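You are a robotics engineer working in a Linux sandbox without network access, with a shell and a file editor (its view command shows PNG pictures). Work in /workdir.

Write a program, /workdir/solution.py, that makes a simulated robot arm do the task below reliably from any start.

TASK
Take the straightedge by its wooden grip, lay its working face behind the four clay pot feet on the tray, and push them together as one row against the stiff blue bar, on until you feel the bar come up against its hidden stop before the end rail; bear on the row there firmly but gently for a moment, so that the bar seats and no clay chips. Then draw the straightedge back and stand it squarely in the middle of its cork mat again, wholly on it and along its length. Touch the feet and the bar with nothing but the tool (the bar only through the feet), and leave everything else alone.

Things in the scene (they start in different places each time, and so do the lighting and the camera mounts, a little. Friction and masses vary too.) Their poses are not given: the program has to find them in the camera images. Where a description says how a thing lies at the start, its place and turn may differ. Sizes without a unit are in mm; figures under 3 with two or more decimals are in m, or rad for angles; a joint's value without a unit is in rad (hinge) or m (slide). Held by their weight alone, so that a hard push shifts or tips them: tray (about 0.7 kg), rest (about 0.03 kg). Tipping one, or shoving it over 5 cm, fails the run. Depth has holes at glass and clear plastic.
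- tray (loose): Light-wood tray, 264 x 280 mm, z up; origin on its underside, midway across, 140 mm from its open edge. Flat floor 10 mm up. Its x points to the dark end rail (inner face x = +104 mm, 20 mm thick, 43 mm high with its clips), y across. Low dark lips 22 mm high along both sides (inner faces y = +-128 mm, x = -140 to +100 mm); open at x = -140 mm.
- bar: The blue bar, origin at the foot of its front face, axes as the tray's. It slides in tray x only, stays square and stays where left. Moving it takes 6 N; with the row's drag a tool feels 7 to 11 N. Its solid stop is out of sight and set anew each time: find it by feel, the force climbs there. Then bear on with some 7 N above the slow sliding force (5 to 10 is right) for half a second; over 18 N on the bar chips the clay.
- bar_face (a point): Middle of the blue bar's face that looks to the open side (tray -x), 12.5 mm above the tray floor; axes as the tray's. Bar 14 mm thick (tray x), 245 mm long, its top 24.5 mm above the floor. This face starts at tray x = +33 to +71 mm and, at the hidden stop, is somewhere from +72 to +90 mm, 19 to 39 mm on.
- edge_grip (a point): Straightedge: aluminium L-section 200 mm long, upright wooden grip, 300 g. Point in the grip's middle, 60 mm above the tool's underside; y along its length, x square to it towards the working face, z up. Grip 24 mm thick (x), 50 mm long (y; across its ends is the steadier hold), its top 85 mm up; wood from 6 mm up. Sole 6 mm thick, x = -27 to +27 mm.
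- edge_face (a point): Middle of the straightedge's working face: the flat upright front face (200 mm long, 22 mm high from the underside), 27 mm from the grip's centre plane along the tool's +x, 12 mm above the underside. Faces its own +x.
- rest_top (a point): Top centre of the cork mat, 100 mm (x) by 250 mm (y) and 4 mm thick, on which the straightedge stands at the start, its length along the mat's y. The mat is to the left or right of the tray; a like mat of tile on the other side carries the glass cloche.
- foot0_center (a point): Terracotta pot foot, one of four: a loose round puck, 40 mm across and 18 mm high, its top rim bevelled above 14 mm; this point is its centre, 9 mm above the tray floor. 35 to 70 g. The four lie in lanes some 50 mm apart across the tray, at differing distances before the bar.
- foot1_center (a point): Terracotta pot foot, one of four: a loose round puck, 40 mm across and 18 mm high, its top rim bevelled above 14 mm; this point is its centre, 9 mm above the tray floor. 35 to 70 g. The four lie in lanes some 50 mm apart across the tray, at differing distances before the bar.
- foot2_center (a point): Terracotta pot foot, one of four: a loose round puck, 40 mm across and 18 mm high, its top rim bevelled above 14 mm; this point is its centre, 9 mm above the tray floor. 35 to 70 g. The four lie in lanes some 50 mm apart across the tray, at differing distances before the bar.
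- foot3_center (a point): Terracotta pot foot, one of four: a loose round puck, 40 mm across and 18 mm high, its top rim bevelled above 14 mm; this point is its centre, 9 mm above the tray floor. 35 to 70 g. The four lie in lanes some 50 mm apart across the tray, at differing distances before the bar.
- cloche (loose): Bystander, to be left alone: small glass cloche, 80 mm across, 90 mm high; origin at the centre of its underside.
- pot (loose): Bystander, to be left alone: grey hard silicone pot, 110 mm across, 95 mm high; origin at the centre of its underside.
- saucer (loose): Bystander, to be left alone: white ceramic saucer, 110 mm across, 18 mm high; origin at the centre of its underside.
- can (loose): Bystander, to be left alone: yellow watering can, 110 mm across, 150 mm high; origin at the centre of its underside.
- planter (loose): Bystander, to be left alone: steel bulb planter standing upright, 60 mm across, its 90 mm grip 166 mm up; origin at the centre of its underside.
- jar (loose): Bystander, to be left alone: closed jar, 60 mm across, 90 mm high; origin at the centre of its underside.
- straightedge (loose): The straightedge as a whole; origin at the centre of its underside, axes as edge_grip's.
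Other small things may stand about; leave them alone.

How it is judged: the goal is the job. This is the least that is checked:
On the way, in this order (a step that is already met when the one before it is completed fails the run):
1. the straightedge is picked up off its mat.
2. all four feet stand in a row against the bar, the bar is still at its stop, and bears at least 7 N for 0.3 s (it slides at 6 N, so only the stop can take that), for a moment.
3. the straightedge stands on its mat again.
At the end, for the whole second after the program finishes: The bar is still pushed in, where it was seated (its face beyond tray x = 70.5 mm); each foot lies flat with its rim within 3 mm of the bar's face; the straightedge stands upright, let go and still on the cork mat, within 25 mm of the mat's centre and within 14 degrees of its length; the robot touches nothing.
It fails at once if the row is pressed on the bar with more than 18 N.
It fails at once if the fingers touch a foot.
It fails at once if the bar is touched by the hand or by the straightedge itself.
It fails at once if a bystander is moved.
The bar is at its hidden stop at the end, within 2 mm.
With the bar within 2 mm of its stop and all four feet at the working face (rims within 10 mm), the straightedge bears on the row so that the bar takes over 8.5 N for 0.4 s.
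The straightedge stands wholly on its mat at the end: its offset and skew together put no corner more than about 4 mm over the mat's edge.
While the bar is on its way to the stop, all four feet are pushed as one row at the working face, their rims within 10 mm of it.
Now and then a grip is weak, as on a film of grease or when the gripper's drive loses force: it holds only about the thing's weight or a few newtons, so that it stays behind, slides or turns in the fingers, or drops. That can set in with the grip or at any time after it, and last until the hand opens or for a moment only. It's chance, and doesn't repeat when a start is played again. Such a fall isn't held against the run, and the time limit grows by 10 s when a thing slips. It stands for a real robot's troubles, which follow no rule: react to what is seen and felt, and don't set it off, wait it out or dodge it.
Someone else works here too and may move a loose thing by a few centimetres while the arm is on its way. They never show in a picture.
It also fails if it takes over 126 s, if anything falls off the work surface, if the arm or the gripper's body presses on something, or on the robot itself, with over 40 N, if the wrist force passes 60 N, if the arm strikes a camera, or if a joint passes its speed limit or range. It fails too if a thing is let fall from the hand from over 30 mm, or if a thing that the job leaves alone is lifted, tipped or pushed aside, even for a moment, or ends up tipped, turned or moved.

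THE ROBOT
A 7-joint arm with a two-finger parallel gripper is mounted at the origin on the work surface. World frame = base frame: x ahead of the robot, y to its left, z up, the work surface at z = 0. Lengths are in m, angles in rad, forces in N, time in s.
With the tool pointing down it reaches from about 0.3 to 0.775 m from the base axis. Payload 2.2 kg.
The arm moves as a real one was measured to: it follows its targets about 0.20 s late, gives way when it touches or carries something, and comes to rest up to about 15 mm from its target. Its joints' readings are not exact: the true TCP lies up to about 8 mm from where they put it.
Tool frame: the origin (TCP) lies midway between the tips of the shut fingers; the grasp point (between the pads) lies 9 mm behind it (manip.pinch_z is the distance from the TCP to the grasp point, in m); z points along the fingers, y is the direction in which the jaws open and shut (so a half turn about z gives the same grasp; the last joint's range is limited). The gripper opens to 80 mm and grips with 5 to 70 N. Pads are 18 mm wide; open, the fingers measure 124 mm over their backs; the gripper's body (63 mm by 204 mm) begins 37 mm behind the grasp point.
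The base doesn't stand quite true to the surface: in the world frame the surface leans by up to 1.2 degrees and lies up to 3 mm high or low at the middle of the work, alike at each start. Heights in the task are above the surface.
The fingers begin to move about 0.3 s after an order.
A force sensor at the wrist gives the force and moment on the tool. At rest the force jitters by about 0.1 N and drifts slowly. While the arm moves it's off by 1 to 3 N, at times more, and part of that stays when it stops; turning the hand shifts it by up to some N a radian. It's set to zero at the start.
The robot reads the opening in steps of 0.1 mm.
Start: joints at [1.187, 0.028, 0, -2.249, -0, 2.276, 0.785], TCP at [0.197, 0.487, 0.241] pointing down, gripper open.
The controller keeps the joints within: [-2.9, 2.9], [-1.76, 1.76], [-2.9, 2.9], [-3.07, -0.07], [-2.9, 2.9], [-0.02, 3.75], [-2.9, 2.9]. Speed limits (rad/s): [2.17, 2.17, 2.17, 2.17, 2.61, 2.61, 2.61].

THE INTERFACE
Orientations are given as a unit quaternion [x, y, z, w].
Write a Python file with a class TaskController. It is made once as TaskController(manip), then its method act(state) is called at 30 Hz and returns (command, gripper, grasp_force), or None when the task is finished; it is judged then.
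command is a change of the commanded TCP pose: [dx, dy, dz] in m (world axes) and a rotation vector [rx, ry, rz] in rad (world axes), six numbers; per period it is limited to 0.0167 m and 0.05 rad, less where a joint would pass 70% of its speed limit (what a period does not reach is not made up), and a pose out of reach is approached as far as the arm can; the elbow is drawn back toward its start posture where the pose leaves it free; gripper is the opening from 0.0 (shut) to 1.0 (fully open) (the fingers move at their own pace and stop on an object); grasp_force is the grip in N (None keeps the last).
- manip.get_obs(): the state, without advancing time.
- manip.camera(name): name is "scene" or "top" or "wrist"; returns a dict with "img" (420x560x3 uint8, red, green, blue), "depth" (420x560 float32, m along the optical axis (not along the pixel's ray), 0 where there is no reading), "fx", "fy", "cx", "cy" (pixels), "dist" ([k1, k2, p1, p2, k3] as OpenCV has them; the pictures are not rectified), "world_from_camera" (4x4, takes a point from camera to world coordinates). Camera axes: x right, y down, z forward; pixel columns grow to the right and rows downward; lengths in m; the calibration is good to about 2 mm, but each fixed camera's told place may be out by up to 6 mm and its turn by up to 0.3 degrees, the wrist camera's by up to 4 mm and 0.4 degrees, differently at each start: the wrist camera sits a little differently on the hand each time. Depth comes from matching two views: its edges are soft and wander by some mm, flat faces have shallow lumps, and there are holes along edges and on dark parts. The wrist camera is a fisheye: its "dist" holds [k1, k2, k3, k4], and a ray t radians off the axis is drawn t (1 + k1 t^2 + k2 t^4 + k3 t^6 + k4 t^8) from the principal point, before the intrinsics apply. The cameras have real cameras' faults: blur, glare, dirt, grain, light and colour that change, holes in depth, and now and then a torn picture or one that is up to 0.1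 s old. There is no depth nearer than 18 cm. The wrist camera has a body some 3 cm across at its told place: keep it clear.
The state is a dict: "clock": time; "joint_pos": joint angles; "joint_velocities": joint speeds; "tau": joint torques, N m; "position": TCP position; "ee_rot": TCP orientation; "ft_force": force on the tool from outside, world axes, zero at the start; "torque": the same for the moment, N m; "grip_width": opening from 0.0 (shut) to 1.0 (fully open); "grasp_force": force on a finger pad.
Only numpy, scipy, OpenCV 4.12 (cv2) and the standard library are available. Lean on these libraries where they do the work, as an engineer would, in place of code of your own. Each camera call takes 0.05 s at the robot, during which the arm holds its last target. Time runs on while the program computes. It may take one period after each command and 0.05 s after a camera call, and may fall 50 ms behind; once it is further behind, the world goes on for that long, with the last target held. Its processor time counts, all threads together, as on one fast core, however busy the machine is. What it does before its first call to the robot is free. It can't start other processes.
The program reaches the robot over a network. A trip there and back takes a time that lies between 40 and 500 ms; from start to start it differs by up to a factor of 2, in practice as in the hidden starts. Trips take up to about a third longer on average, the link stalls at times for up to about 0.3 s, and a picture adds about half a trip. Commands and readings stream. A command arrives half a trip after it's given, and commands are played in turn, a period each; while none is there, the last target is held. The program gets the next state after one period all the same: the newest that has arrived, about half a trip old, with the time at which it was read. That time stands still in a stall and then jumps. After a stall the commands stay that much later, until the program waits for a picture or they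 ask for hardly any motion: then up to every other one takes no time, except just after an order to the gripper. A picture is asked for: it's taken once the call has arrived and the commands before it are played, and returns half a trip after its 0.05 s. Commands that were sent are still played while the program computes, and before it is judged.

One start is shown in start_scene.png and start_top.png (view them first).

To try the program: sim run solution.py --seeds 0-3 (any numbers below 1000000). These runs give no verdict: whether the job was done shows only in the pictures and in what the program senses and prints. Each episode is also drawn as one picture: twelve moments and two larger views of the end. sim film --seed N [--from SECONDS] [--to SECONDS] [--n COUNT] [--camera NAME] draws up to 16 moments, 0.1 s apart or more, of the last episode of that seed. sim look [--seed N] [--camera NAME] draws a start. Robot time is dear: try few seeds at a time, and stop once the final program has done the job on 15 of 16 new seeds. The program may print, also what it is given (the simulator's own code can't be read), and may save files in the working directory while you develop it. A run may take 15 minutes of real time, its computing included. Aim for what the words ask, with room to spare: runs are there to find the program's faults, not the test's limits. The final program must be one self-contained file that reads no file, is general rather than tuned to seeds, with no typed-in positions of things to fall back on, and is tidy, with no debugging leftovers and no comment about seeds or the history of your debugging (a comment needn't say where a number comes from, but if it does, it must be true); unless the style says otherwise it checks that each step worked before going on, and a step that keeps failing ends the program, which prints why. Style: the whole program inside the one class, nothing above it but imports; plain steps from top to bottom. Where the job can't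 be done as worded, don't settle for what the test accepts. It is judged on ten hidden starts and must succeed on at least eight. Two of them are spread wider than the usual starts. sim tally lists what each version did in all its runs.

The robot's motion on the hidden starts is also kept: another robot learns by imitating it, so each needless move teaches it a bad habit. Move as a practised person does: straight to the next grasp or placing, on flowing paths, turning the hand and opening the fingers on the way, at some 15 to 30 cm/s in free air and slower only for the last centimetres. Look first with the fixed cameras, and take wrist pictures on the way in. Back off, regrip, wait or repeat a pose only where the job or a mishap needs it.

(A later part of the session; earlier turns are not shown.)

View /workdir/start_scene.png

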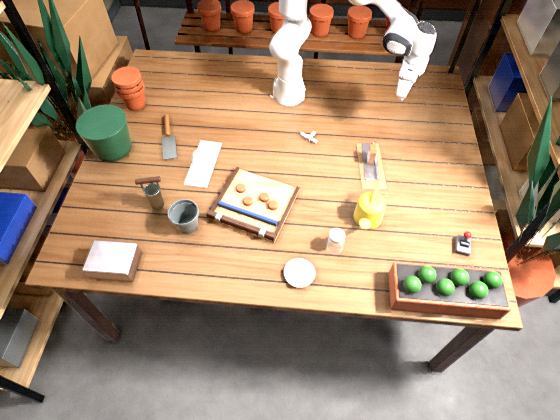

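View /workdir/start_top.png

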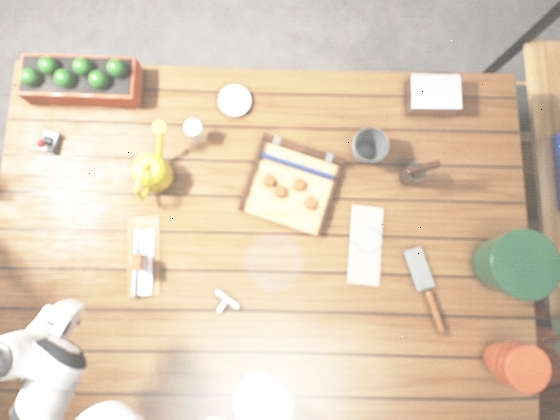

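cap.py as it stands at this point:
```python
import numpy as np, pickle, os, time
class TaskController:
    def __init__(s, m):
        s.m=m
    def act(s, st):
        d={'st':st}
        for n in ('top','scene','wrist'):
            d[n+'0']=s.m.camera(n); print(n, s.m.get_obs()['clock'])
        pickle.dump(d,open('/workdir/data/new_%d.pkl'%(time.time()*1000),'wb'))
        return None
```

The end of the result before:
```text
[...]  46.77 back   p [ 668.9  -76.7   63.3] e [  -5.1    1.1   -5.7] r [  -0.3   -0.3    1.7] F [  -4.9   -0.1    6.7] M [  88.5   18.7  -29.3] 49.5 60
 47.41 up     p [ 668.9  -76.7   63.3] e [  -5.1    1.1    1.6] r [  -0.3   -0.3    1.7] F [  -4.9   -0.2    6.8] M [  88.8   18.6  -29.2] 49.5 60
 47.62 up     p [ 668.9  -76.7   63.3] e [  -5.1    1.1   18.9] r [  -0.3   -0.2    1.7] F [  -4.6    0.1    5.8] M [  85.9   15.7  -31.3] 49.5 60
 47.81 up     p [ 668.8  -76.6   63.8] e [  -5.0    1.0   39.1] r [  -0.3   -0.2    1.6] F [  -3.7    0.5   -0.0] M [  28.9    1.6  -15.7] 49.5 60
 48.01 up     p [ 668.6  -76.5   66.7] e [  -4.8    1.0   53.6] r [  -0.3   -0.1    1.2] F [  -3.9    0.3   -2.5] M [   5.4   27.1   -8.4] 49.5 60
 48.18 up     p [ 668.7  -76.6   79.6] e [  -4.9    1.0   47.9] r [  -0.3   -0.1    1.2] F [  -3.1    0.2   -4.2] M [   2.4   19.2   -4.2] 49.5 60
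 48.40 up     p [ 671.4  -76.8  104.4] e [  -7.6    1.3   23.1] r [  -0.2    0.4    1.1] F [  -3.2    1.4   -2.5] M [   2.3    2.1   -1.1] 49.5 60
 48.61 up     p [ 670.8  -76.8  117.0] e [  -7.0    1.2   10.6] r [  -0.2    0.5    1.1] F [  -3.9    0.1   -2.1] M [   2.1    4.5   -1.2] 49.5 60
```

```bash
cd /workdir; cat > solution.py <<'E'
from collections import deque
from types import SimpleNamespace

import cv2
import numpy as np
from scipy.interpolate import BSpline
from scipy.optimize import least_squares
from scipy.spatial.transform import Rotation


class TaskController:
    """Pushes the four pot feet and the bar home with the straightedge, then puts it back.

    The steps are generators that yield once per control period. Poses are 4x4 matrices in the
    world frame, or six numbers (x, y, z, roll, pitch, yaw). The hand's frame is the TCP frame
    turned z up, so that its x points to the wrist camera's side. Units: m, rad, N, s.
    """

    class Mishap(Exception):
        """A step did not work; the message says how."""

    PERIOD = 1 / 30
    TRIES = 5

    # Shapes as boxes (x0, x1, y0, y1, z0, z1) in their own frames. Those that lie flat on the
    # table reach down into it, so that table seen where they should be counts against a fit.
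    TOOL = np.array([(-.027, .027, -.100, .100, .000, .006),
                     (.022, .027, -.100, .100, .000, .022),
                     (-.012, .012, -.025, .025, .000, .085)])
    TRAY = np.array([(-.140, .124, -.140, .140, -.05, .010),
                     (-.140, .100, .128, .140, -.05, .022),
                     (-.140, .100, -.140, -.128, -.05, .022),
                     (.104, .124, -.140, .140, -.05, .040)])
    MAT = np.array([(-.050, .050, -.125, .125, -.05, .004)])
    BAR = np.array([(.000, .014, -.1225, .1225, -.05, .0345)])
    FACE = .027             # working face ahead of the tool's origin
    FLOOR = .010            # tray floor above the table
    MAT_TOP = .004
    FOOT = .040             # diameter of a foot
    FIRST_BAR = .033        # tray x before which the bar's face never is
    STOP = (.072, .090)     # tray x between which the hidden stop lies

    GRASP_HEIGHT = .057     # grasp point above the tool's underside
    GRIP_FORCE = 70.
    LOOK_HEIGHT = .195      # TCP heights from which the wrist camera still has depth: hand empty,
    CARRY_HEIGHT = .165     # and with the tool
    SPEED = .28
    CREEP = .03             # for the last centimetres before a touch
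    BAR_FRICTION = 6.
    BEAR = 7.               # on top of the sliding force
    SKIM = 2.5              # load of the tool on the tray floor while pushing
    CELL = .004             # of the height maps

    def __init__(self, manip):
        cv2.setNumThreads(1)
        self.manip = manip
        self.steps = self.job()
        self.state = None
        self.rays = {}
        self.opening = 1.
        self.goal = None                    # where the hand should be
        self.trim = np.zeros(6)             # added to the goal against the arm's sag and friction
        self.sent = None                    # the pose commanded so far
        self.goals = deque(maxlen=27)
        self.states = deque(maxlen=6)
        self.rest_force = np.zeros(3)
        self.rest_torque = np.zeros(3)
        self.lean = np.zeros(2)             # slope of the table
        self.tray = self.tool = self.mat = None
        self.bar = None                     # tray x of the bar's face
        self.in_hand = None                 # the tool in the hand's frame, while it is held
        self.seated = False

    def act(self, state):
        self.state = state
        self.states.append(state)
        if self.goal is None:
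            self.goal = self.vector(self.hand())
            self.sent = self.goal.copy()
        try:
            next(self.steps)
        except StopIteration:
            return None
        self.goals.append(self.goal.copy())
        before = self.sent
        self.sent = before + np.clip(self.goal + self.trim - before,
                                     [-.012] * 3 + [-.045] * 3, [.012] * 3 + [.045] * 3)
        turn = Rotation.from_euler("xyz", self.sent[3:]) * Rotation.from_euler("xyz", before[3:]).inv()
        return np.r_[self.sent[:3] - before[:3], turn.as_rotvec()], self.opening, self.GRIP_FORCE

    # ---------------------------------------------------------------- the job

    def job(self):
        for _ in range(self.TRIES):
            try:
                if self.tray is None:
                    self.survey()
                yield from self.pick_up()
                if not self.seated:
                    yield from self.lay_behind_feet()
                    yield from self.push_row()
                    yield from self.draw_back()
                yield from self.stand_on_mat()
                yield from self.check_mat()
                self.say("done")
                return
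            except self.Mishap as mishap:
                self.say(f"mishap: {mishap}")
                last = mishap
                yield from self.let_go()
        self.say(f"giving up after {self.TRIES} tries: {last}")

    def survey(self):
        """Find the tray, its bar and the straightedge with the top camera."""
        view = self.look("top")
        middle = self.pose(x=.55)
        tray, tray_score = self.search(view, self.TRAY, middle, (.25, .35), np.arange(-66, 67, 6), .06)
        tool, tool_score = self.search(view, self.TOOL, middle, (.35, .60), np.arange(0, 180, 10), .13)
        if min(tray_score, tool_score) < .6:
            raise self.Mishap("the top camera does not show the tray and the straightedge")
        self.tray = self.fit_flat(view, self.TRAY, tray)
        self.bar = self.find_bar(view)[0]
        self.tool = tool

    def pick_up(self):
        """Look at the straightedge on the way in and take its grip across the ends."""
        for height in self.LOOK_HEIGHT + np.array([0, .06, .12]):
            x, y, _, _, _, yaw = self.vector(self.tool)
            yield from self.fly(self.pose(x, y, height, yaw=yaw))
            view = self.look("wrist")
            tool = self.find_tool(view)
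            if tool is not None:
                break
        else:
            raise self.Mishap("the straightedge is not to be seen standing where it was")
        self.tool = tool
        if self.mat is None:
            mat = self.find_mat(view, tool)
            self.mat = tool if mat is None else mat

        grasp = tool @ self.pose(z=self.GRASP_HEIGHT - self.manip.pinch_z)
        yield from self.move(grasp, [self.above(grasp, .11), self.above(grasp, .05)],
                             speed=.18, turning=(0, .55), watch=self.watch_knock)
        self.opening = 0.
        for _ in range(75):
            yield
            if self.state["grasp_force"] > .5 * self.GRIP_FORCE or self.gap() < .04:
                break
        if abs(self.gap() - .050) > .004:
            raise self.Mishap(f"the fingers closed to {self.gap() * 1e3:.0f} mm, not on the grip's ends")
        # The pads centre and square the grip; its other offsets stay as they were.
        x, _, z, _, pitch, _ = self.vector(np.linalg.inv(self.hand()) @ tool)
        self.in_hand = self.pose(x=x, z=z, pitch=pitch)

    def lay_behind_feet(self):
        """Carry the tool to the tray's open edge, look, and set it down behind the last foot."""
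        for back in (.18, .22, .14):
            yield from self.fly(self.hand_for(self.tray @ self.pose(x=-back), self.CARRY_HEIGHT))
            view = self.look("wrist")
            self.check_in_hand(view)
            tray, score = self.search(view, self.TRAY, self.tray, (.07, .07), np.arange(-18, 19, 3), .032)
            tray = self.fit_flat(view, self.TRAY, tray)
            edge = self.local(view.points, tray)
            if score > .6 and np.sum((abs(edge[:, 0] + .147) < .005) & (abs(edge[:, 1]) < .12)) > 100:
                break
        else:
            raise self.Mishap("the tray's open edge is not to be seen")
        self.tray = tray
        feet = self.foot_points(view, tray, .0)
        rear = np.sort(feet[:, 0])[10] if len(feet) > 30 else 0.
        start = tray @ self.pose(x=min(rear, -.05) - .018 - self.FACE, z=self.FLOOR)
        yield from self.set_down(start)

    def push_row(self):
        """Gather the feet, slide the bar until the force climbs at its stop, and bear on it."""
        ahead, up = self.tray[:3, 0], self.tray[:3, 2]
        floor = self.face()[2]
        contact = self.bar - self.FOOT          # where the face is when the row meets the bar
        slow_from = min(contact, self.STOP[0] - self.FOOT - .012)
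        trace = np.empty((0, 2))
        speed, bearing_since = 0., None
        for _ in range(int(20 / self.PERIOD)):
            self.watch_grip()
            place, _, height = self.face()
            push, load = -self.force() @ ahead, self.force() @ up
            trace = np.vstack([trace, (place, push)])
            places, pushes = trace.T

            # The drag is felt before the bar can be met, the sliding force a little way back.
            free = pushes[places < self.FIRST_BAR - self.FOOT - .005][-30:]
            drag = np.median(free) if len(free) else 0.
            past = pushes[(places > max(contact + .004, place - .016)) & (places < place - .005)]
            sliding = np.median(past) if len(past) > 5 else drag + self.BAR_FRICTION + 1
            sliding = min(sliding, drag + self.BAR_FRICTION + 3)
            extra = push - sliding

            if push > drag + 4.5:
                self.bar = np.clip(place + self.FOOT - .003, self.bar, self.STOP[1])
            if place > contact + .011 and max(pushes[-4:]) < drag + 3.2:
                raise self.Mishap("the bar is not felt: the straightedge gives way in the fingers")
            if place > self.STOP[1] - self.FOOT + .015:
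                raise self.Mishap("no stop is felt where it should be")
            if extra < self.BEAR - 1.5:
                bearing_since = None
            elif bearing_since is None:
                bearing_since = self.state["clock"]
            elif self.state["clock"] - bearing_since > .5:
                break

            aim = self.local((self.pose(*self.goal) @ self.in_hand)[:3, 3], self.tray)[0] + self.FACE
            wanted = np.interp(aim - slow_from, (-.012, .012), (.06, .016))
            if aim > slow_from or push > drag + 3:
                wanted = min(wanted, .002 * (self.BEAR + .3 - extra))
            speed = min(wanted, speed + .2 * self.PERIOD)
            if self.states[-4]["clock"] < self.state["clock"]:      # no pushing on stale readings
                rise = .002 * (load - self.SKIM) if extra < 2 else 0.
                if height > floor + .002:
                    rise = min(rise, 0.)
                self.goal[:3] += (speed * ahead + np.clip(rise, -.005, .012) * up) * self.PERIOD
                # Yield to the moment, so that the face bears on both ends of the row.
                twist = self.torque() @ up
                self.goal[5] += .035 * (twist - np.clip(twist, -.08, .08)) * self.PERIOD
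            yield
        else:
            raise self.Mishap("the push does not come to bear")
        if place + self.FOOT < self.STOP[0] - .008:
            raise self.Mishap("the row is jammed short of the stop")
        self.say(f"slid at {sliding:.1f} N, bore on with {extra:.1f} N more")

    def draw_back(self):
        """Ease off straight back, rise, and see that the four feet stand against the bar."""
        over = self.hand_for(self.tray @ self.pose(x=self.bar - .11), self.CARRY_HEIGHT + .01)
        clear = self.goal[:3] - .04 * self.tray[:3, 0]
        yield from self.move(over, [clear, np.r_[over[:2, 3], clear[2]], self.above(over, -.05)],
                             speed=.16, watch=self.watch_grip, trimming=False)
        yield from self.wait(.15)
        for _ in range(2):
            view = self.look("wrist")
            self.bar, frame = self.find_bar(view)
            feet = self.foot_points(view, frame, -.003)
            cells = len(np.unique(np.floor(feet[:, :2] / .002), axis=0))
            count = cells * .002 ** 2 / (np.pi / 4 * self.FOOT ** 2)
            gap = -np.sort(feet[:, 0])[10] - self.FOOT if len(feet) > 30 else np.inf
            self.say(f"bar at {self.bar * 1e3:.0f} mm, {count:.1f} feet, widest gap {gap * 1e3:.1f} mm")
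            self.seated = count > 3.2 and gap < .003 and self.bar > self.STOP[0] - .006
            if self.seated:
                return
        raise self.Mishap("the feet do not stand in a row against the seated bar")

    def stand_on_mat(self):
        """Carry the tool over its mat, look, stand it in the middle and let go."""
        for back in (.01, .06, .06):
            yield from self.fly(self.hand_for(self.mat @ self.pose(x=-back), self.CARRY_HEIGHT))
            view = self.look("wrist")
            mat = self.find_mat(view, self.mat)
            if mat is not None:
                break
        else:
            raise self.Mishap("the cork mat is not to be seen")
        self.mat = mat
        self.check_in_hand(view)
        yield from self.set_down(mat @ self.pose(z=self.MAT_TOP))
        yield from self.release()

    def check_mat(self):
        """Rise clear of the grip and see that the tool stands squarely in the mat's middle."""
        x, y, _, _, _, yaw = self.goal
        yield from self.fly(self.pose(x, y, self.LOOK_HEIGHT, yaw=yaw))
        for _ in range(2):
            view = self.look("wrist")
            tool, mat = self.find_tool(view), self.find_mat(view, self.mat)
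            if tool is not None and mat is not None:
                break
        else:
            raise self.Mishap("the straightedge is not to be seen on its mat")
        self.tool, self.mat = tool, mat
        x, y, _, roll, pitch, yaw = self.vector(np.linalg.inv(mat) @ tool)
        self.say(f"straightedge {x * 1e3:.0f}, {y * 1e3:.0f} mm and {np.degrees(yaw):.1f} deg off the mat's middle")
        if np.hypot(x, y) > .013 or abs(yaw) > .08 or np.hypot(roll, pitch) > .08:
            raise self.Mishap("the straightedge does not stand squarely on its mat")

    def let_go(self):
        """After a mishap: put the tool down if it is still held, and free the hand."""
        if self.in_hand is not None and self.gap() > .044:
            place, across, height = self.face()
            if abs(across) < .06 and place > -.14 and height < self.FLOOR + .02:
                back = self.vector(self.hand())
                back[:3] -= .025 * self.tray[:3, 0]
                yield from self.move(self.pose(*np.r_[back[:3], self.goal[3:]]), speed=.08, trimming=False)
            yield from self.touch_down(self.GRASP_HEIGHT - .035, 2 * self.CREEP)
        yield from self.release()
        if self.goal[2] < self.CARRY_HEIGHT - .03:
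            clear = self.goal.copy()
            clear[2] = self.LOOK_HEIGHT
            yield from self.move(self.pose(*clear))

    # ---------------------------------------------------------------- handling

    def set_down(self, place):
        """Lower the held tool until it stands at the given pose."""
        hand = place @ np.linalg.inv(self.in_hand)
        yield from self.move(hand @ self.pose(z=.012), [self.above(hand, .08), self.above(hand, .04)],
                             speed=.18, arrive=self.CREEP, turning=(0, .6), watch=self.watch_grip)
        touched = yield from self.touch_down(hand[2, 3] - .015, self.CREEP)
        self.watch_grip()
        early = self.state["position"][2] - hand[2, 3]
        if not touched or early > .012:
            raise self.Mishap(f"the straightedge was felt to stand {early * 1e3:.0f} mm off its height")

    def touch_down(self, lowest, speed):
        """Sink until the hand is borne up; False if it gets to the lowest height without."""
        while self.state["position"][2] > lowest and self.goal[2] > lowest - .04:
            sinking = -self.velocity()[2]
            load = self.force()[2]
            if load > 7 or (load > 2.2 and sinking < .5 * speed):
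                return True
            self.goal[2] -= speed * self.PERIOD
            self.correct()
            yield
        return False

    def release(self):
        """Open the hand, taking the load off the arm meanwhile."""
        if self.in_hand is not None and self.gap() > .044:
            self.tool = self.hand() @ self.in_hand
        self.in_hand = None
        self.opening = 1.
        for _ in range(75):
            if self.gap() > .060:
                return
            self.goal[2] += np.clip(self.state["position"][2] - self.goal[2], 0, .002)
            yield

    def watch_grip(self):
        if self.in_hand is not None and abs(self.gap() - .050) > .005:
            self.tool = self.hand() @ self.in_hand
            raise self.Mishap("the straightedge has slipped from the fingers")

    def watch_knock(self):
        if self.force()[2] > 9:
            raise self.Mishap("the hand has come down on something")

    def check_in_hand(self, view):
        """The held tool is too near for depth: the hole it leaves must have the right outline."""
        along, across = np.linspace(-.06, .06, 15), np.linspace(-.02, .012, 15)
        front = np.c_[np.full(15, self.FACE), along, np.zeros(15)]
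        end = np.c_[across, np.full(15, -.1), np.full(15, .006)]
        tool = view.hand @ self.in_hand
        for edge, margin in ((front, (.006, 0, 0)), (end, (0, -.009, 0))):
            inside, outside = (self.depth_at(view, self.local(edge + side * np.array(margin), np.linalg.inv(tool)))
                               for side in (-1, 1))
            if np.mean(inside > 0) > .5 or np.mean(outside > .195) < .4:
                raise self.Mishap("the straightedge has shifted in the fingers")

    # ---------------------------------------------------------------- motion

    def fly(self, target):
        """Go through free air to a pose to look from, rising first and keeping clear of the base."""
        start, end = self.goal[:3], target[:3, 3]
        via, turning = [], (0, .9)
        if end[2] - start[2] > .04:
            via.append(np.r_[start[:2], end[2]])
            turning = (.2, .92)
        middle = (start + end) / 2
        radius = np.hypot(*middle[:2])
        if radius < .38 and np.linalg.norm(end - start) > .3:
            via.append(np.r_[middle[:2] * (.76 / radius - 1), max(start[2], end[2])])
        yield from self.move(target, via, turning=turning, watch=self.watch_grip)
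        yield from self.wait(.15)

    def move(self, target, via=(), speed=SPEED, arrive=0., turning=(0, 1), watch=None, trimming=True):
        """Follow a smooth curve drawn toward the via points, turning over a share of the time."""
        start, end = self.goal.copy(), self.vector(target)
        corners = np.array([start[:3], *via, end[:3]])
        degree = min(2, len(corners) - 1)
        knots = np.r_[[0] * degree, np.linspace(0, 1, len(corners) - degree + 1), [1] * degree]
        curve = BSpline(knots, corners, degree)(np.linspace(0, 1, 200))
        run = np.r_[0, np.cumsum(np.linalg.norm(np.diff(curve, axis=0), axis=1))]

        ramp = .45
        turn_time = 1.35 * np.abs(end[3:] - start[3:]).max() / (turning[1] - turning[0])
        count = int(np.ceil(max(run[-1] / speed + ramp, turn_time) / self.PERIOD))
        time = (np.arange(count) + .5) * self.PERIOD
        rising, falling = self.ease(time / ramp), self.ease(time[::-1] / ramp)
        cruise, tail = rising * falling, arrive * rising * (1 - falling) * self.PERIOD
        covered = np.cumsum(cruise * max(run[-1] - tail.sum(), 0) / cruise.sum() + tail)
        turned = self.ease((np.arange(1, count + 1) / count - turning[0]) / (turning[1] - turning[0]))
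        for distance, share in zip(covered, turned):
            if watch:
                watch()
            self.goal = np.r_[[np.interp(distance, run, axis) for axis in curve.T],
                              start[3:] + share * (end[3:] - start[3:])]
            if trimming:
                self.correct()
            yield

    def wait(self, seconds):
        for _ in range(round(seconds / self.PERIOD)):
            self.watch_grip()
            yield

    def correct(self):
        """Trim away the hand's distance from its recent path, which leaves its lag alone."""
        if len(self.goals) < self.goals.maxlen:
            return
        goals = np.array(self.goals)[:-7]
        fine = np.linspace(goals[:-1], goals[1:], 8, endpoint=False).reshape(-1, 6)
        errors = fine - self.vector(self.hand())
        error = errors[np.argmin(np.linalg.norm(errors * [1, 1, 1, .15, .15, .15], axis=1))]
        calm = 1 / (1 + (np.linalg.norm(self.velocity()) / .2) ** 2)
        limit = np.array([.01] * 3 + [.025] * 3)
        self.trim = np.clip(self.trim + 1.4 * calm * self.PERIOD * np.clip(error, -limit, limit),
                            -2.5 * limit, 2.5 * limit)

    def hand_for(self, place, height):
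        """The hand pose that holds the tool over a place, with the TCP at the given height."""
        hand = place @ np.linalg.inv(self.in_hand)
        hand[2, 3] = height
        return hand

    # ---------------------------------------------------------------- feeling

    def hand(self):
        hand = np.eye(4)
        hand[:3, :3] = Rotation.from_quat(self.state["ee_rot"]).as_matrix() * [1, -1, -1]
        hand[:3, 3] = self.state["position"]
        return hand

    def face(self):
        """The foot of the held tool's working face, in the tray's frame."""
        return self.local((self.hand() @ self.in_hand @ self.pose(x=self.FACE))[:3, 3], self.tray)

    def gap(self):
        return .08 * self.state["grip_width"]

    def velocity(self):
        first, last = self.states[-4], self.states[-1]
        return (last["position"] - first["position"]) / max(last["clock"] - first["clock"], self.PERIOD)

    def force(self):
        return np.mean([state["ft_force"] for state in self.states][-4:], axis=0) - self.rest_force

    def torque(self):
        return np.mean([state["torque"] for state in self.states][-4:], axis=0) - self.rest_torque

    # ---------------------------------------------------------------- seeing

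    def look(self, name):
        """Take a picture as world points with their heights above the table; tare the wrist."""
        picture = self.manip.camera(name)
        self.state = self.manip.get_obs()
        self.states.extend([self.state] * self.states.maxlen)
        self.goals.extend([self.goal.copy()] * self.goals.maxlen)
        self.rest_force, self.rest_torque = self.state["ft_force"], self.state["torque"]

        lens = np.array([[picture["fx"], 0, picture["cx"]], [0, picture["fy"], picture["cy"]], [0, 0, 1]])
        if name not in self.rays:
            rows, columns = picture["depth"].shape
            pixels = np.dstack(np.meshgrid(np.arange(float(columns)), np.arange(float(rows))))
            undistort = cv2.fisheye.undistortPoints if name == "wrist" else cv2.undistortPoints
            stride = 2 if name == "wrist" else 1
            rays = undistort(pixels[::stride, ::stride].reshape(-1, 1, 2), lens, np.asarray(picture["dist"], float))
            self.rays[name] = stride, np.c_[rays.reshape(-1, 2), np.ones(len(rays))]
        stride, rays = self.rays[name]
        depth = picture["depth"][::stride, ::stride].ravel()
        camera = picture["world_from_camera"]
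        points = (rays * depth[:, None])[depth > 0] @ camera[:3, :3].T + camera[:3, 3]
        points = points[(abs(points[:, 0] - .5) < .45) & (abs(points[:, 1]) < .75) & (points[:, 2] > -.04)]
        if len(points) < 3000:
            raise self.Mishap(f"the {name} camera gives no depth")

        # The table is the lowest large plane.
        noise = .0015 if name == "wrist" else .004
        sample = points[::7]
        design = np.c_[sample[:, :2], np.ones(len(sample))]
        plane = np.r_[self.lean, np.percentile(sample[:, 2] - sample[:, :2] @ self.lean, 12)]
        for band in (2.5, 2, 1.5, 1.5, 1):
            near = abs(design @ plane - sample[:, 2]) < band * noise
            plane = np.linalg.lstsq(design[near], sample[near, 2], rcond=None)[0]
        self.lean = plane[:2]
        table = self.pose(z=plane[2], roll=plane[1], pitch=-plane[0])
        return SimpleNamespace(points=points, heights=self.local(points, table)[:, 2], table=table,
                               noise=noise, picture=picture, lens=lens, hand=self.hand())

    def depth_at(self, view, points):
        """The wrist picture's depth readings in the direction of the given world points."""
        seen = self.local(points, view.picture["world_from_camera"])
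        pixels = cv2.fisheye.distortPoints((seen[:, :2] / seen[:, 2:])[:, None], view.lens,
                                           np.asarray(view.picture["dist"], float))[:, 0]
        depth = view.picture["depth"]
        columns, rows = np.clip(np.rint(pixels), 0, np.array(depth.shape[::-1]) - 1).astype(int).T
        return depth[rows, columns]

    def on_table(self, view, pose):
        """The pose laid flat on the table as this view shows it."""
        x, y, _, _, _, yaw = self.vector(np.linalg.inv(view.table) @ pose)
        return view.table @ self.pose(x, y, yaw=yaw)

    def search(self, view, boxes, guess, reach, degrees, ceiling):
        """Match a shape to the height map around a guess; gives the pose and a score up to 1."""
        frame = self.on_table(view, guess)
        border = .016
        half = int((np.hypot(abs(boxes[:, :2]).max(), abs(boxes[:, 2:4]).max()) + border) / self.CELL)
        middle = half + np.rint(np.array(reach) / self.CELL).astype(int)
        shape = 2 * middle + 1
        points = self.local(view.points[view.heights < ceiling], frame)
        cells = np.rint(points[:, :2] / self.CELL).astype(int) + middle
        inside = np.all((cells >= 0) & (cells < shape), axis=1)
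        index = np.ravel_multi_index(cells[inside].T, shape)
        count, total = (np.bincount(index, weights, shape.prod()).reshape(shape).astype(np.float32)
                        for weights in (None, np.maximum(points[inside, 2], 0)))
        seen = (count > 0).astype(np.float32)
        heights = total / np.maximum(count, 1)

        grid = np.dstack(np.mgrid[-half:half + 1, -half:half + 1]) * self.CELL
        best = (-1., frame)
        for yaw in np.radians(degrees):
            own = grid @ self.pose(yaw=yaw)[:2, :2]
            beyond = np.maximum(boxes[:, [0, 2]] - own[..., None, :], own[..., None, :] - boxes[:, [1, 3]]).max(-1)
            model = (np.clip(.5 - beyond / self.CELL, 0, 1) * boxes[:, 5]).max(-1).astype(np.float32)
            window = (beyond.min(-1) < border).astype(np.float32)
            common, expected, found = (cv2.matchTemplate(image, template, cv2.TM_CCORR) for image, template in
                                       ((heights, model), (seen, model ** 2), (heights ** 2, window)))
            _, score, _, (column, row) = cv2.minMaxLoc(2 * common / (expected + found + .02 * np.sum(model ** 2)))
            if score > best[0]:
                x, y = (np.array([row, column]) + half - middle) * self.CELL
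                best = (score, frame @ self.pose(x, y, yaw=yaw))
        return best[1], best[0]

    def fit(self, points, boxes, pose, free, noise, ground=np.inf):
        """Refine the free ones of a pose's six numbers so that the points lie on the shape."""
        points = self.local(points[::len(points) // 2500 + 1], pose)

        def shifted(values):
            six = np.zeros(6)
            six[free] = values
            return self.pose(*six)

        def misses(values):
            own = self.local(points, shifted(values))
            return np.minimum(self.distance(own, boxes), own[:, 2] + ground)

        result = least_squares(misses, np.zeros(len(free)), loss="cauchy", f_scale=noise, max_nfev=15,
                               x_scale=np.array([.002] * 3 + [.02] * 3)[free], ftol=1e-4)
        return pose @ shifted(result.x)

    def fit_flat(self, view, boxes, pose, ceiling=.05):
        """Refine a thing that lies flat on the table, from the points near its edges."""
        own = self.local(view.points, pose)
        near = (view.heights < ceiling) & (abs(own[:, :2]).max(1) < .16)
        outline = boxes[:1] + [0, 0, 0, 0, -1, 1]
        rim = self.distance(own[near], outline)
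        return self.fit(view.points[near][(rim < .012) & (rim > -.024)], boxes, pose, [0, 1, 5], view.noise, 0.)

    def find_mat(self, view, guess):
        mat, score = self.search(view, self.MAT, guess, (.07, .07), np.arange(-24, 25, 4), .007)
        return self.fit_flat(view, self.MAT, mat, .007) if score > .7 else None

    def find_tool(self, view):
        """The straightedge's pose, which may be tilted; None if it is not seen standing."""
        rough, _ = self.search(view, self.TOOL, self.tool, (.12, .12), np.arange(-60, 61, 10), .13)
        own = self.local(view.points, rough)
        points = view.points[(abs(own[:, 0]) < .07) & (abs(own[:, 1]) < .13) & (view.heights < .13)]
        grip = own[(abs(own[:, 0]) < .015) & (abs(own[:, 1]) < .025), 2]
        if len(grip) < 30:
            return None
        rough = rough @ self.pose(z=np.percentile(grip, 80) - self.TOOL[2, 5])
        fits = []
        for tool in (rough, rough @ self.pose(yaw=np.pi)):
            for band in (.02, .005):
                own = self.local(points, tool)
                near = (own[:, 2] > .003) & (self.distance(own, self.TOOL) < band)
                if near.sum() > 100:
                    tool = self.fit(points[near], self.TOOL, tool, [0, 1, 2, 3, 4, 5], band / 5)
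            own = self.local(points, tool)
            over = (own[:, 2] > .003) & (abs(own[:, 0]) < .03) & (abs(own[:, 1]) < .1)
            hits = abs(self.distance(own[over], self.TOOL)) < .002
            fits.append((hits.sum() / (len(hits) + 100), tool))
        share, tool = max(fits, key=lambda fit: fit[0])
        return tool if share > .7 and tool[2, 2] > .8 else None

    def find_bar(self, view):
        """The tray x of the bar's face, and the bar's frame on the table."""
        tray = self.on_table(view, self.tray)
        own = self.local(view.points, tray)
        near = (abs(own[:, 1]) < .11) & (own[:, 0] > .02) & (own[:, 0] < .115) & (own[:, 2] < .05)
        x, z = own[near, 0], own[near, 2]
        faces = np.arange(self.FIRST_BAR - .004, self.STOP[1] + .006, .001)
        on_top = abs(z - self.BAR[0, 5]) < 2 * view.noise
        shares = [on_top[strip].sum() / (strip.sum() + 20) for strip in abs(x - faces[:, None] - .007) < .007]
        bar = tray @ self.pose(x=faces[np.argmax(shares)])
        own = self.local(view.points[near], bar)
        top = (abs(own[:, 0] - .007) < .013) & (own[:, 2] > self.BAR[0, 5] - .003)
        if top.sum() > 30:
            bar = self.fit(view.points[near][top], self.BAR, bar, [0, 5], view.noise)
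        return self.local(bar[:3, 3], tray)[0], bar

    def foot_points(self, view, frame, before):
        """What stands as high as a foot between the tray's lips, in the given frame."""
        own = self.local(view.points, frame)
        return own[(abs(own[:, 1]) < .115) & (own[:, 0] > -.14) & (own[:, 0] < before)
                   & (abs(own[:, 2] - self.FLOOR - .016) < .005)]

    # ---------------------------------------------------------------- small helpers

    def say(self, text):
        print(f"{self.state['clock']:5.1f} s  {text}")

    @staticmethod
    def pose(x=0., y=0., z=0., roll=0., pitch=0., yaw=0.):
        matrix = np.eye(4)
        matrix[:3, :3] = Rotation.from_euler("xyz", (roll, pitch, yaw)).as_matrix()
        matrix[:3, 3] = x, y, z
        return matrix

    @staticmethod
    def vector(pose):
        return np.r_[pose[:3, 3], Rotation.from_matrix(pose[:3, :3]).as_euler("xyz")]

    @staticmethod
    def local(points, frame):
        return (points - frame[:3, 3]) @ frame[:3, :3]

    @staticmethod
    def above(pose, height):
        return pose[:3, 3] + height * pose[:3, 2]

    @staticmethod
    def distance(points, boxes):
        """Signed distance of points from a shape made of boxes."""
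        beyond = np.maximum(boxes[:, ::2] - points[:, None], points[:, None] - boxes[:, 1::2])
        return (np.linalg.norm(np.maximum(beyond, 0), axis=2) + np.minimum(beyond.max(2), 0)).min(1)

    @staticmethod
    def ease(share):
        share = np.clip(share, 0, 1)
        return share * share * (3 - 2 * share)
E
cat > off.py <<'E'
import os; os.environ['OPENBLAS_NUM_THREADS']='1'
import pickle,time,numpy as np
from solution import TaskController as TC
np.set_printoptions(suppress=True,precision=1,linewidth=200)
class M:
    pinch_z=.0088
    def camera(s,n): return s.c
    def get_obs(s): return s.st
def mk():
    m=M(); t=TC(m); t.goal=np.zeros(6); return m,t
def f(T): return None if T is None else TC.vector(T)*([1e3]*3+[57.3]*3)
def view(m,t,c):
    m.c=c; m.st=c['st']; return t.look(c['name'])
E
cat > t1.py <<'E'
from off import *
for s in range(8):
    m,t=mk(); d=pickle.load(open(f'data/s{s}.pkl','rb')); m.c=d['top0']; m.st=d['st']; t0=time.time()
    o=t.search
    def S(*a):
        r=o(*a); print('%.2f'%r[1],end=' '); return r
    t.search=S; t.survey(); print(s,f(t.tray),f(t.tool),'%.1f'%(t.bar*1e3),'%.2f s'%(time.time()-t0))
P=pickle.load(open('data/ex1.pkl','rb'))['pics']; m,t=mk(); m.c=P[0]; m.st=P[0]['st']; t.survey()
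for i in (1,2,3):
    t0=time.time(); v=view(m,t,P[i]); a=t.find_tool(v); t1=time.time(); b=t.find_mat(v,a); print(f(a),f(b),t1-t0,time.time()-t1)
for i in (6,16):
    v=view(m,t,P[i]); print(f(t.find_mat(v,b)))
v=view(m,t,P[8]); T,sc=t.search(v,t.TRAY,t.tray,(.07,.07),np.arange(-18,19,3),.032); print(sc,f(t.fit_flat(v,t.TRAY,T)))
m.st=t.state=P[5]['st']; print(f(np.linalg.inv(t.hand())@a)); x,_,z,_,p,_=t.vector(np.linalg.inv(t.hand())@a); t.in_hand=t.pose(x=x,z=z,pitch=p)
for i in (6,16): t.check_in_hand(view(m,t,P[i]))
E
python3 t1.py
```

```text
0.84 0.86 0 [673.9  85.8   1.9   0.3   0.8 -16.9] [ 462.  -348.     0.2    0.6   -0.7  100. ] 46.6 0.24 s
0.83 0.87 1 [642.6 102.7  -0.7   0.9   0.5  16.1] [ 574.  -252.    -4.5    0.9   -0.6   80. ] 99.1 0.21 s
0.84 0.86 2 [593.9 -48.6   6.4   0.3   0.6 -14.3] [ 506.1 -356.     4.5    0.5   -0.5   90. ] 57.5 0.22 s
0.83 0.91 3 [647.7  19.1  10.1   0.3   0.7   1.6] [ 402.1 -264.1   11.8    0.7   -0.1   80. ] 58.0 0.21 s
0.84 0.88 4 [598.1   7.9   4.    0.2   0.9 -13.7] [ 402.1 -312.     4.2    0.8   -0.4   90. ] 62.3 0.21 s
0.85 0.90 5 [661.7 -14.5  -1.6   0.4   0.7  -7.2] [474.  372.    3.9   0.8  -0.4  80. ] 57.7 0.23 s
0.85 0.88 6 [636.1 -21.   -0.1   0.2   0.6  -4.4] [502.  304.    2.6   0.7  -0.1  80. ] 37.2 0.22 s
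0.85 0.89 7 [637.6   1.1   2.9   0.3   0.5 -10.1] [ 582.  -320.     1.1    0.4   -0.5  100. ] 48.5 0.22 s
[ 579.3 -269.5   10.9    0.1    0.6   84.9] [ 571.3 -278.     6.9    0.1    0.5   89.1] 0.12736272811889648 0.038985490798950195
[ 580.7 -269.9   10.9    0.     0.5   84.7] [ 571.7 -278.4    6.8    0.     0.6   89.2] 0.11052250862121582 0.03898453712463379
[ 580.4 -268.3   11.    -0.     0.5   85. ] [ 570.7 -277.1    6.9   -0.     0.5   89.2] 0.14062166213989258 0.04224681854248047
[ 570.2 -276.3    6.9   -0.1    0.5   89.2]
[ 570.6 -276.1    7.    -0.1    0.4   89.2]
0.9228533506393433 [648.2  94.9  10.4   0.3  -0.5  17.3]
[ -9.1  -5.8 -43.8   0.5   0.4   4. ]
```

```bash
cd /workdir; python3 - <<'E'
s=open('solution.py').read()
s=s.replace("""        sample = points[::7]
""","""        sample = points[::7]
        if self.tray is not None:
            sample = sample[abs(self.local(sample, self.tray)[:, :2]).max(1) > .142]
""")
s=s.replace("self.bar = self.find_bar(view)[0]","self.bar = self.find_bar(view, self.BAR_START[1])[0]")
s=s.replace("self.bar, frame = self.find_bar(view)","self.bar, frame = self.find_bar(view, self.STOP[1])")
s=s.replace("def find_bar(self, view):","def find_bar(self, view, furthest):")
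s=s.replace("    FIRST_BAR = .033        # tray x before which the bar's face never is\n    STOP = (.072, .090)     # tray x between which the hidden stop lies","    BAR_START = (.033, .071)    # range in tray x of the bar's face at the start,\n    STOP = (.072, .090)         # and at its hidden stop")
s=s.replace("self.FIRST_BAR - .004, self.STOP[1] + .006","self.BAR_START[0] - .004, furthest + .004").replace("self.FIRST_BAR","self.BAR_START[0]")
s=s.replace("(own[:, 0] < .115) & (own[:, 2] < .05)","(own[:, 0] < furthest + .02) & (own[:, 2] < .05)")
open('solution.py','w').write(s)
E
python3 t1.py
cat > devtail.py <<'E'

import pickle as _p, time as _t
_Base=TaskController
class _M:
    def __init__(s,m,o): s.m=m; s.o=o; s.pinch_z=m.pinch_z; s.get_obs=m.get_obs
    def camera(s,n):
        c=s.m.camera(n); s.o.pics.append(dict(c,name=n,st=s.m.get_obs(),tag=s.o.tag,know={k:getattr(s.o,k) for k in ('tray','tool','mat','bar','in_hand','lean')})); return c
class TaskController(_Base):
    def __init__(s,m):
        s.pics=[]; s.log=[]; s.tag=''; super().__init__(_M(m,s))
    def inject(s,r): return r
    def act(s,st):
        try: r=super().act(st)
        except Exception:
            import traceback; print(traceback.format_exc()); r=None
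        g=s.steps.gi_yieldfrom; s.tag=g.__name__ if g else ''
        H=s.pose(*s.sent)
        s.log.append(dict(st,cp=s.sent[:3].copy(),cq=Rotation.from_matrix(H[:3,:3]*[1,-1,-1]).as_quat(),tag=s.tag,goal=s.goal.copy(),trim=s.trim.copy(),F=s.force(),M=s.torque(),face=s.face() if s.in_hand is not None else np.zeros(3),tray=s.tray,bar=s.bar))
        if r is None:
            _p.dump(dict(log=s.log,pics=s.pics),open('/workdir/data/new_%d.pkl'%(_t.time()*1000),'wb')); return r
        return s.inject(r)
E
cat > dev.sh <<'E'
#!/bin/bash
cat solution.py devtail.py $EXTRA > dev.py
for s in "$@"; do sim run dev.py --seeds $s | grep -v '^1 run'; mv data/new_* data/r$s.pkl; done
E
chmod +x dev.sh; ./dev.sh 0 5
```

```text
0.84 0.86 0 [673.9  85.8   1.9   0.3   0.8 -16.9] [ 462.  -348.     0.2    0.6   -0.7  100. ] 46.6 0.23 s
0.83 0.87 1 [642.6 102.7  -0.7   0.9   0.5  16.1] [ 574.  -252.    -4.5    0.9   -0.6   80. ] 47.2 0.21 s
0.84 0.86 2 [593.9 -48.6   6.4   0.3   0.6 -14.3] [ 506.1 -356.     4.5    0.5   -0.5   90. ] 57.5 0.21 s
0.83 0.91 3 [647.7  19.1  10.1   0.3   0.7   1.6] [ 402.1 -264.1   11.8    0.7   -0.1   80. ] 58.0 0.21 s
0.84 0.88 4 [598.1   7.9   4.    0.2   0.9 -13.7] [ 402.1 -312.     4.2    0.8   -0.4   90. ] 62.3 0.22 s
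0.85 0.90 5 [661.7 -14.5  -1.6   0.4   0.7  -7.2] [474.  372.    3.9   0.8  -0.4  80. ] 57.7 0.22 s
0.85 0.88 6 [636.1 -21.   -0.1   0.2   0.6  -4.4] [502.  304.    2.6   0.7  -0.1  80. ] 37.2 0.21 s
0.85 0.89 7 [637.6   1.1   2.9   0.3   0.5 -10.1] [ 582.  -320.     1.1    0.4   -0.5  100. ] 48.5 0.22 s
[ 579.3 -269.5   10.9    0.1    0.6   84.9] [ 571.3 -278.     6.9    0.1    0.5   89.1] 0.1301729679107666 0.03925681114196777
[ 580.7 -269.9   10.9    0.     0.5   84.7] [ 571.7 -278.4    6.8    0.     0.6   89.2] 0.11413311958312988 0.04210019111633301
[ 580.4 -268.3   11.    -0.     0.5   85. ] [ 570.7 -277.1    6.9   -0.     0.5   89.2] 0.1463472843170166 0.04294466972351074
[ 570.2 -276.3    6.9   -0.1    0.5   89.2]
[ 570.6 -276.1    7.    -0.1    0.4   89.2]
0.9228533506393433 [648.2  94.9  10.4   0.3  -0.5  17.3]
[ -9.1  -5.8 -43.8   0.5   0.4   4. ]
seed 0: ran (33.14 s, 0.82 s of it while the program computed)
  peaks (forces smoothed over 0.04 s; joint_speed as a share of its limit): {'wrist_N': 16.49, 'joint_speed': 0.56}
  printed:
     20.1 s  slid at 7.6 N, bore on with 7.8 N more
     22.5 s  bar at 75 mm, 3.7 feet, widest gap -1.6 mm
     31.5 s  straightedge -4, -7 mm and -1.1 deg off the mat's middle
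     31.5 s  done
seed 0 drawn, picture: /workdir/pics/film_10_0.png
seed 5: ran (27.45 s, 0.83 s of it while the program computed)
  peaks (forces smoothed over 0.04 s; joint_speed as a share of its limit): {'wrist_N': 16.24, 'joint_speed': 0.3}
  printed:
     16.7 s  slid at 8.5 N, bore on with 6.9 N more
     18.8 s  bar at 77 mm, 3.7 feet, widest gap -2.2 mm
     25.8 s  straightedge 2, -8 mm and -0.2 deg off the mat's middle
     25.8 s  done
seed 5 drawn, picture: /workdir/pics/film_11_5.png
```

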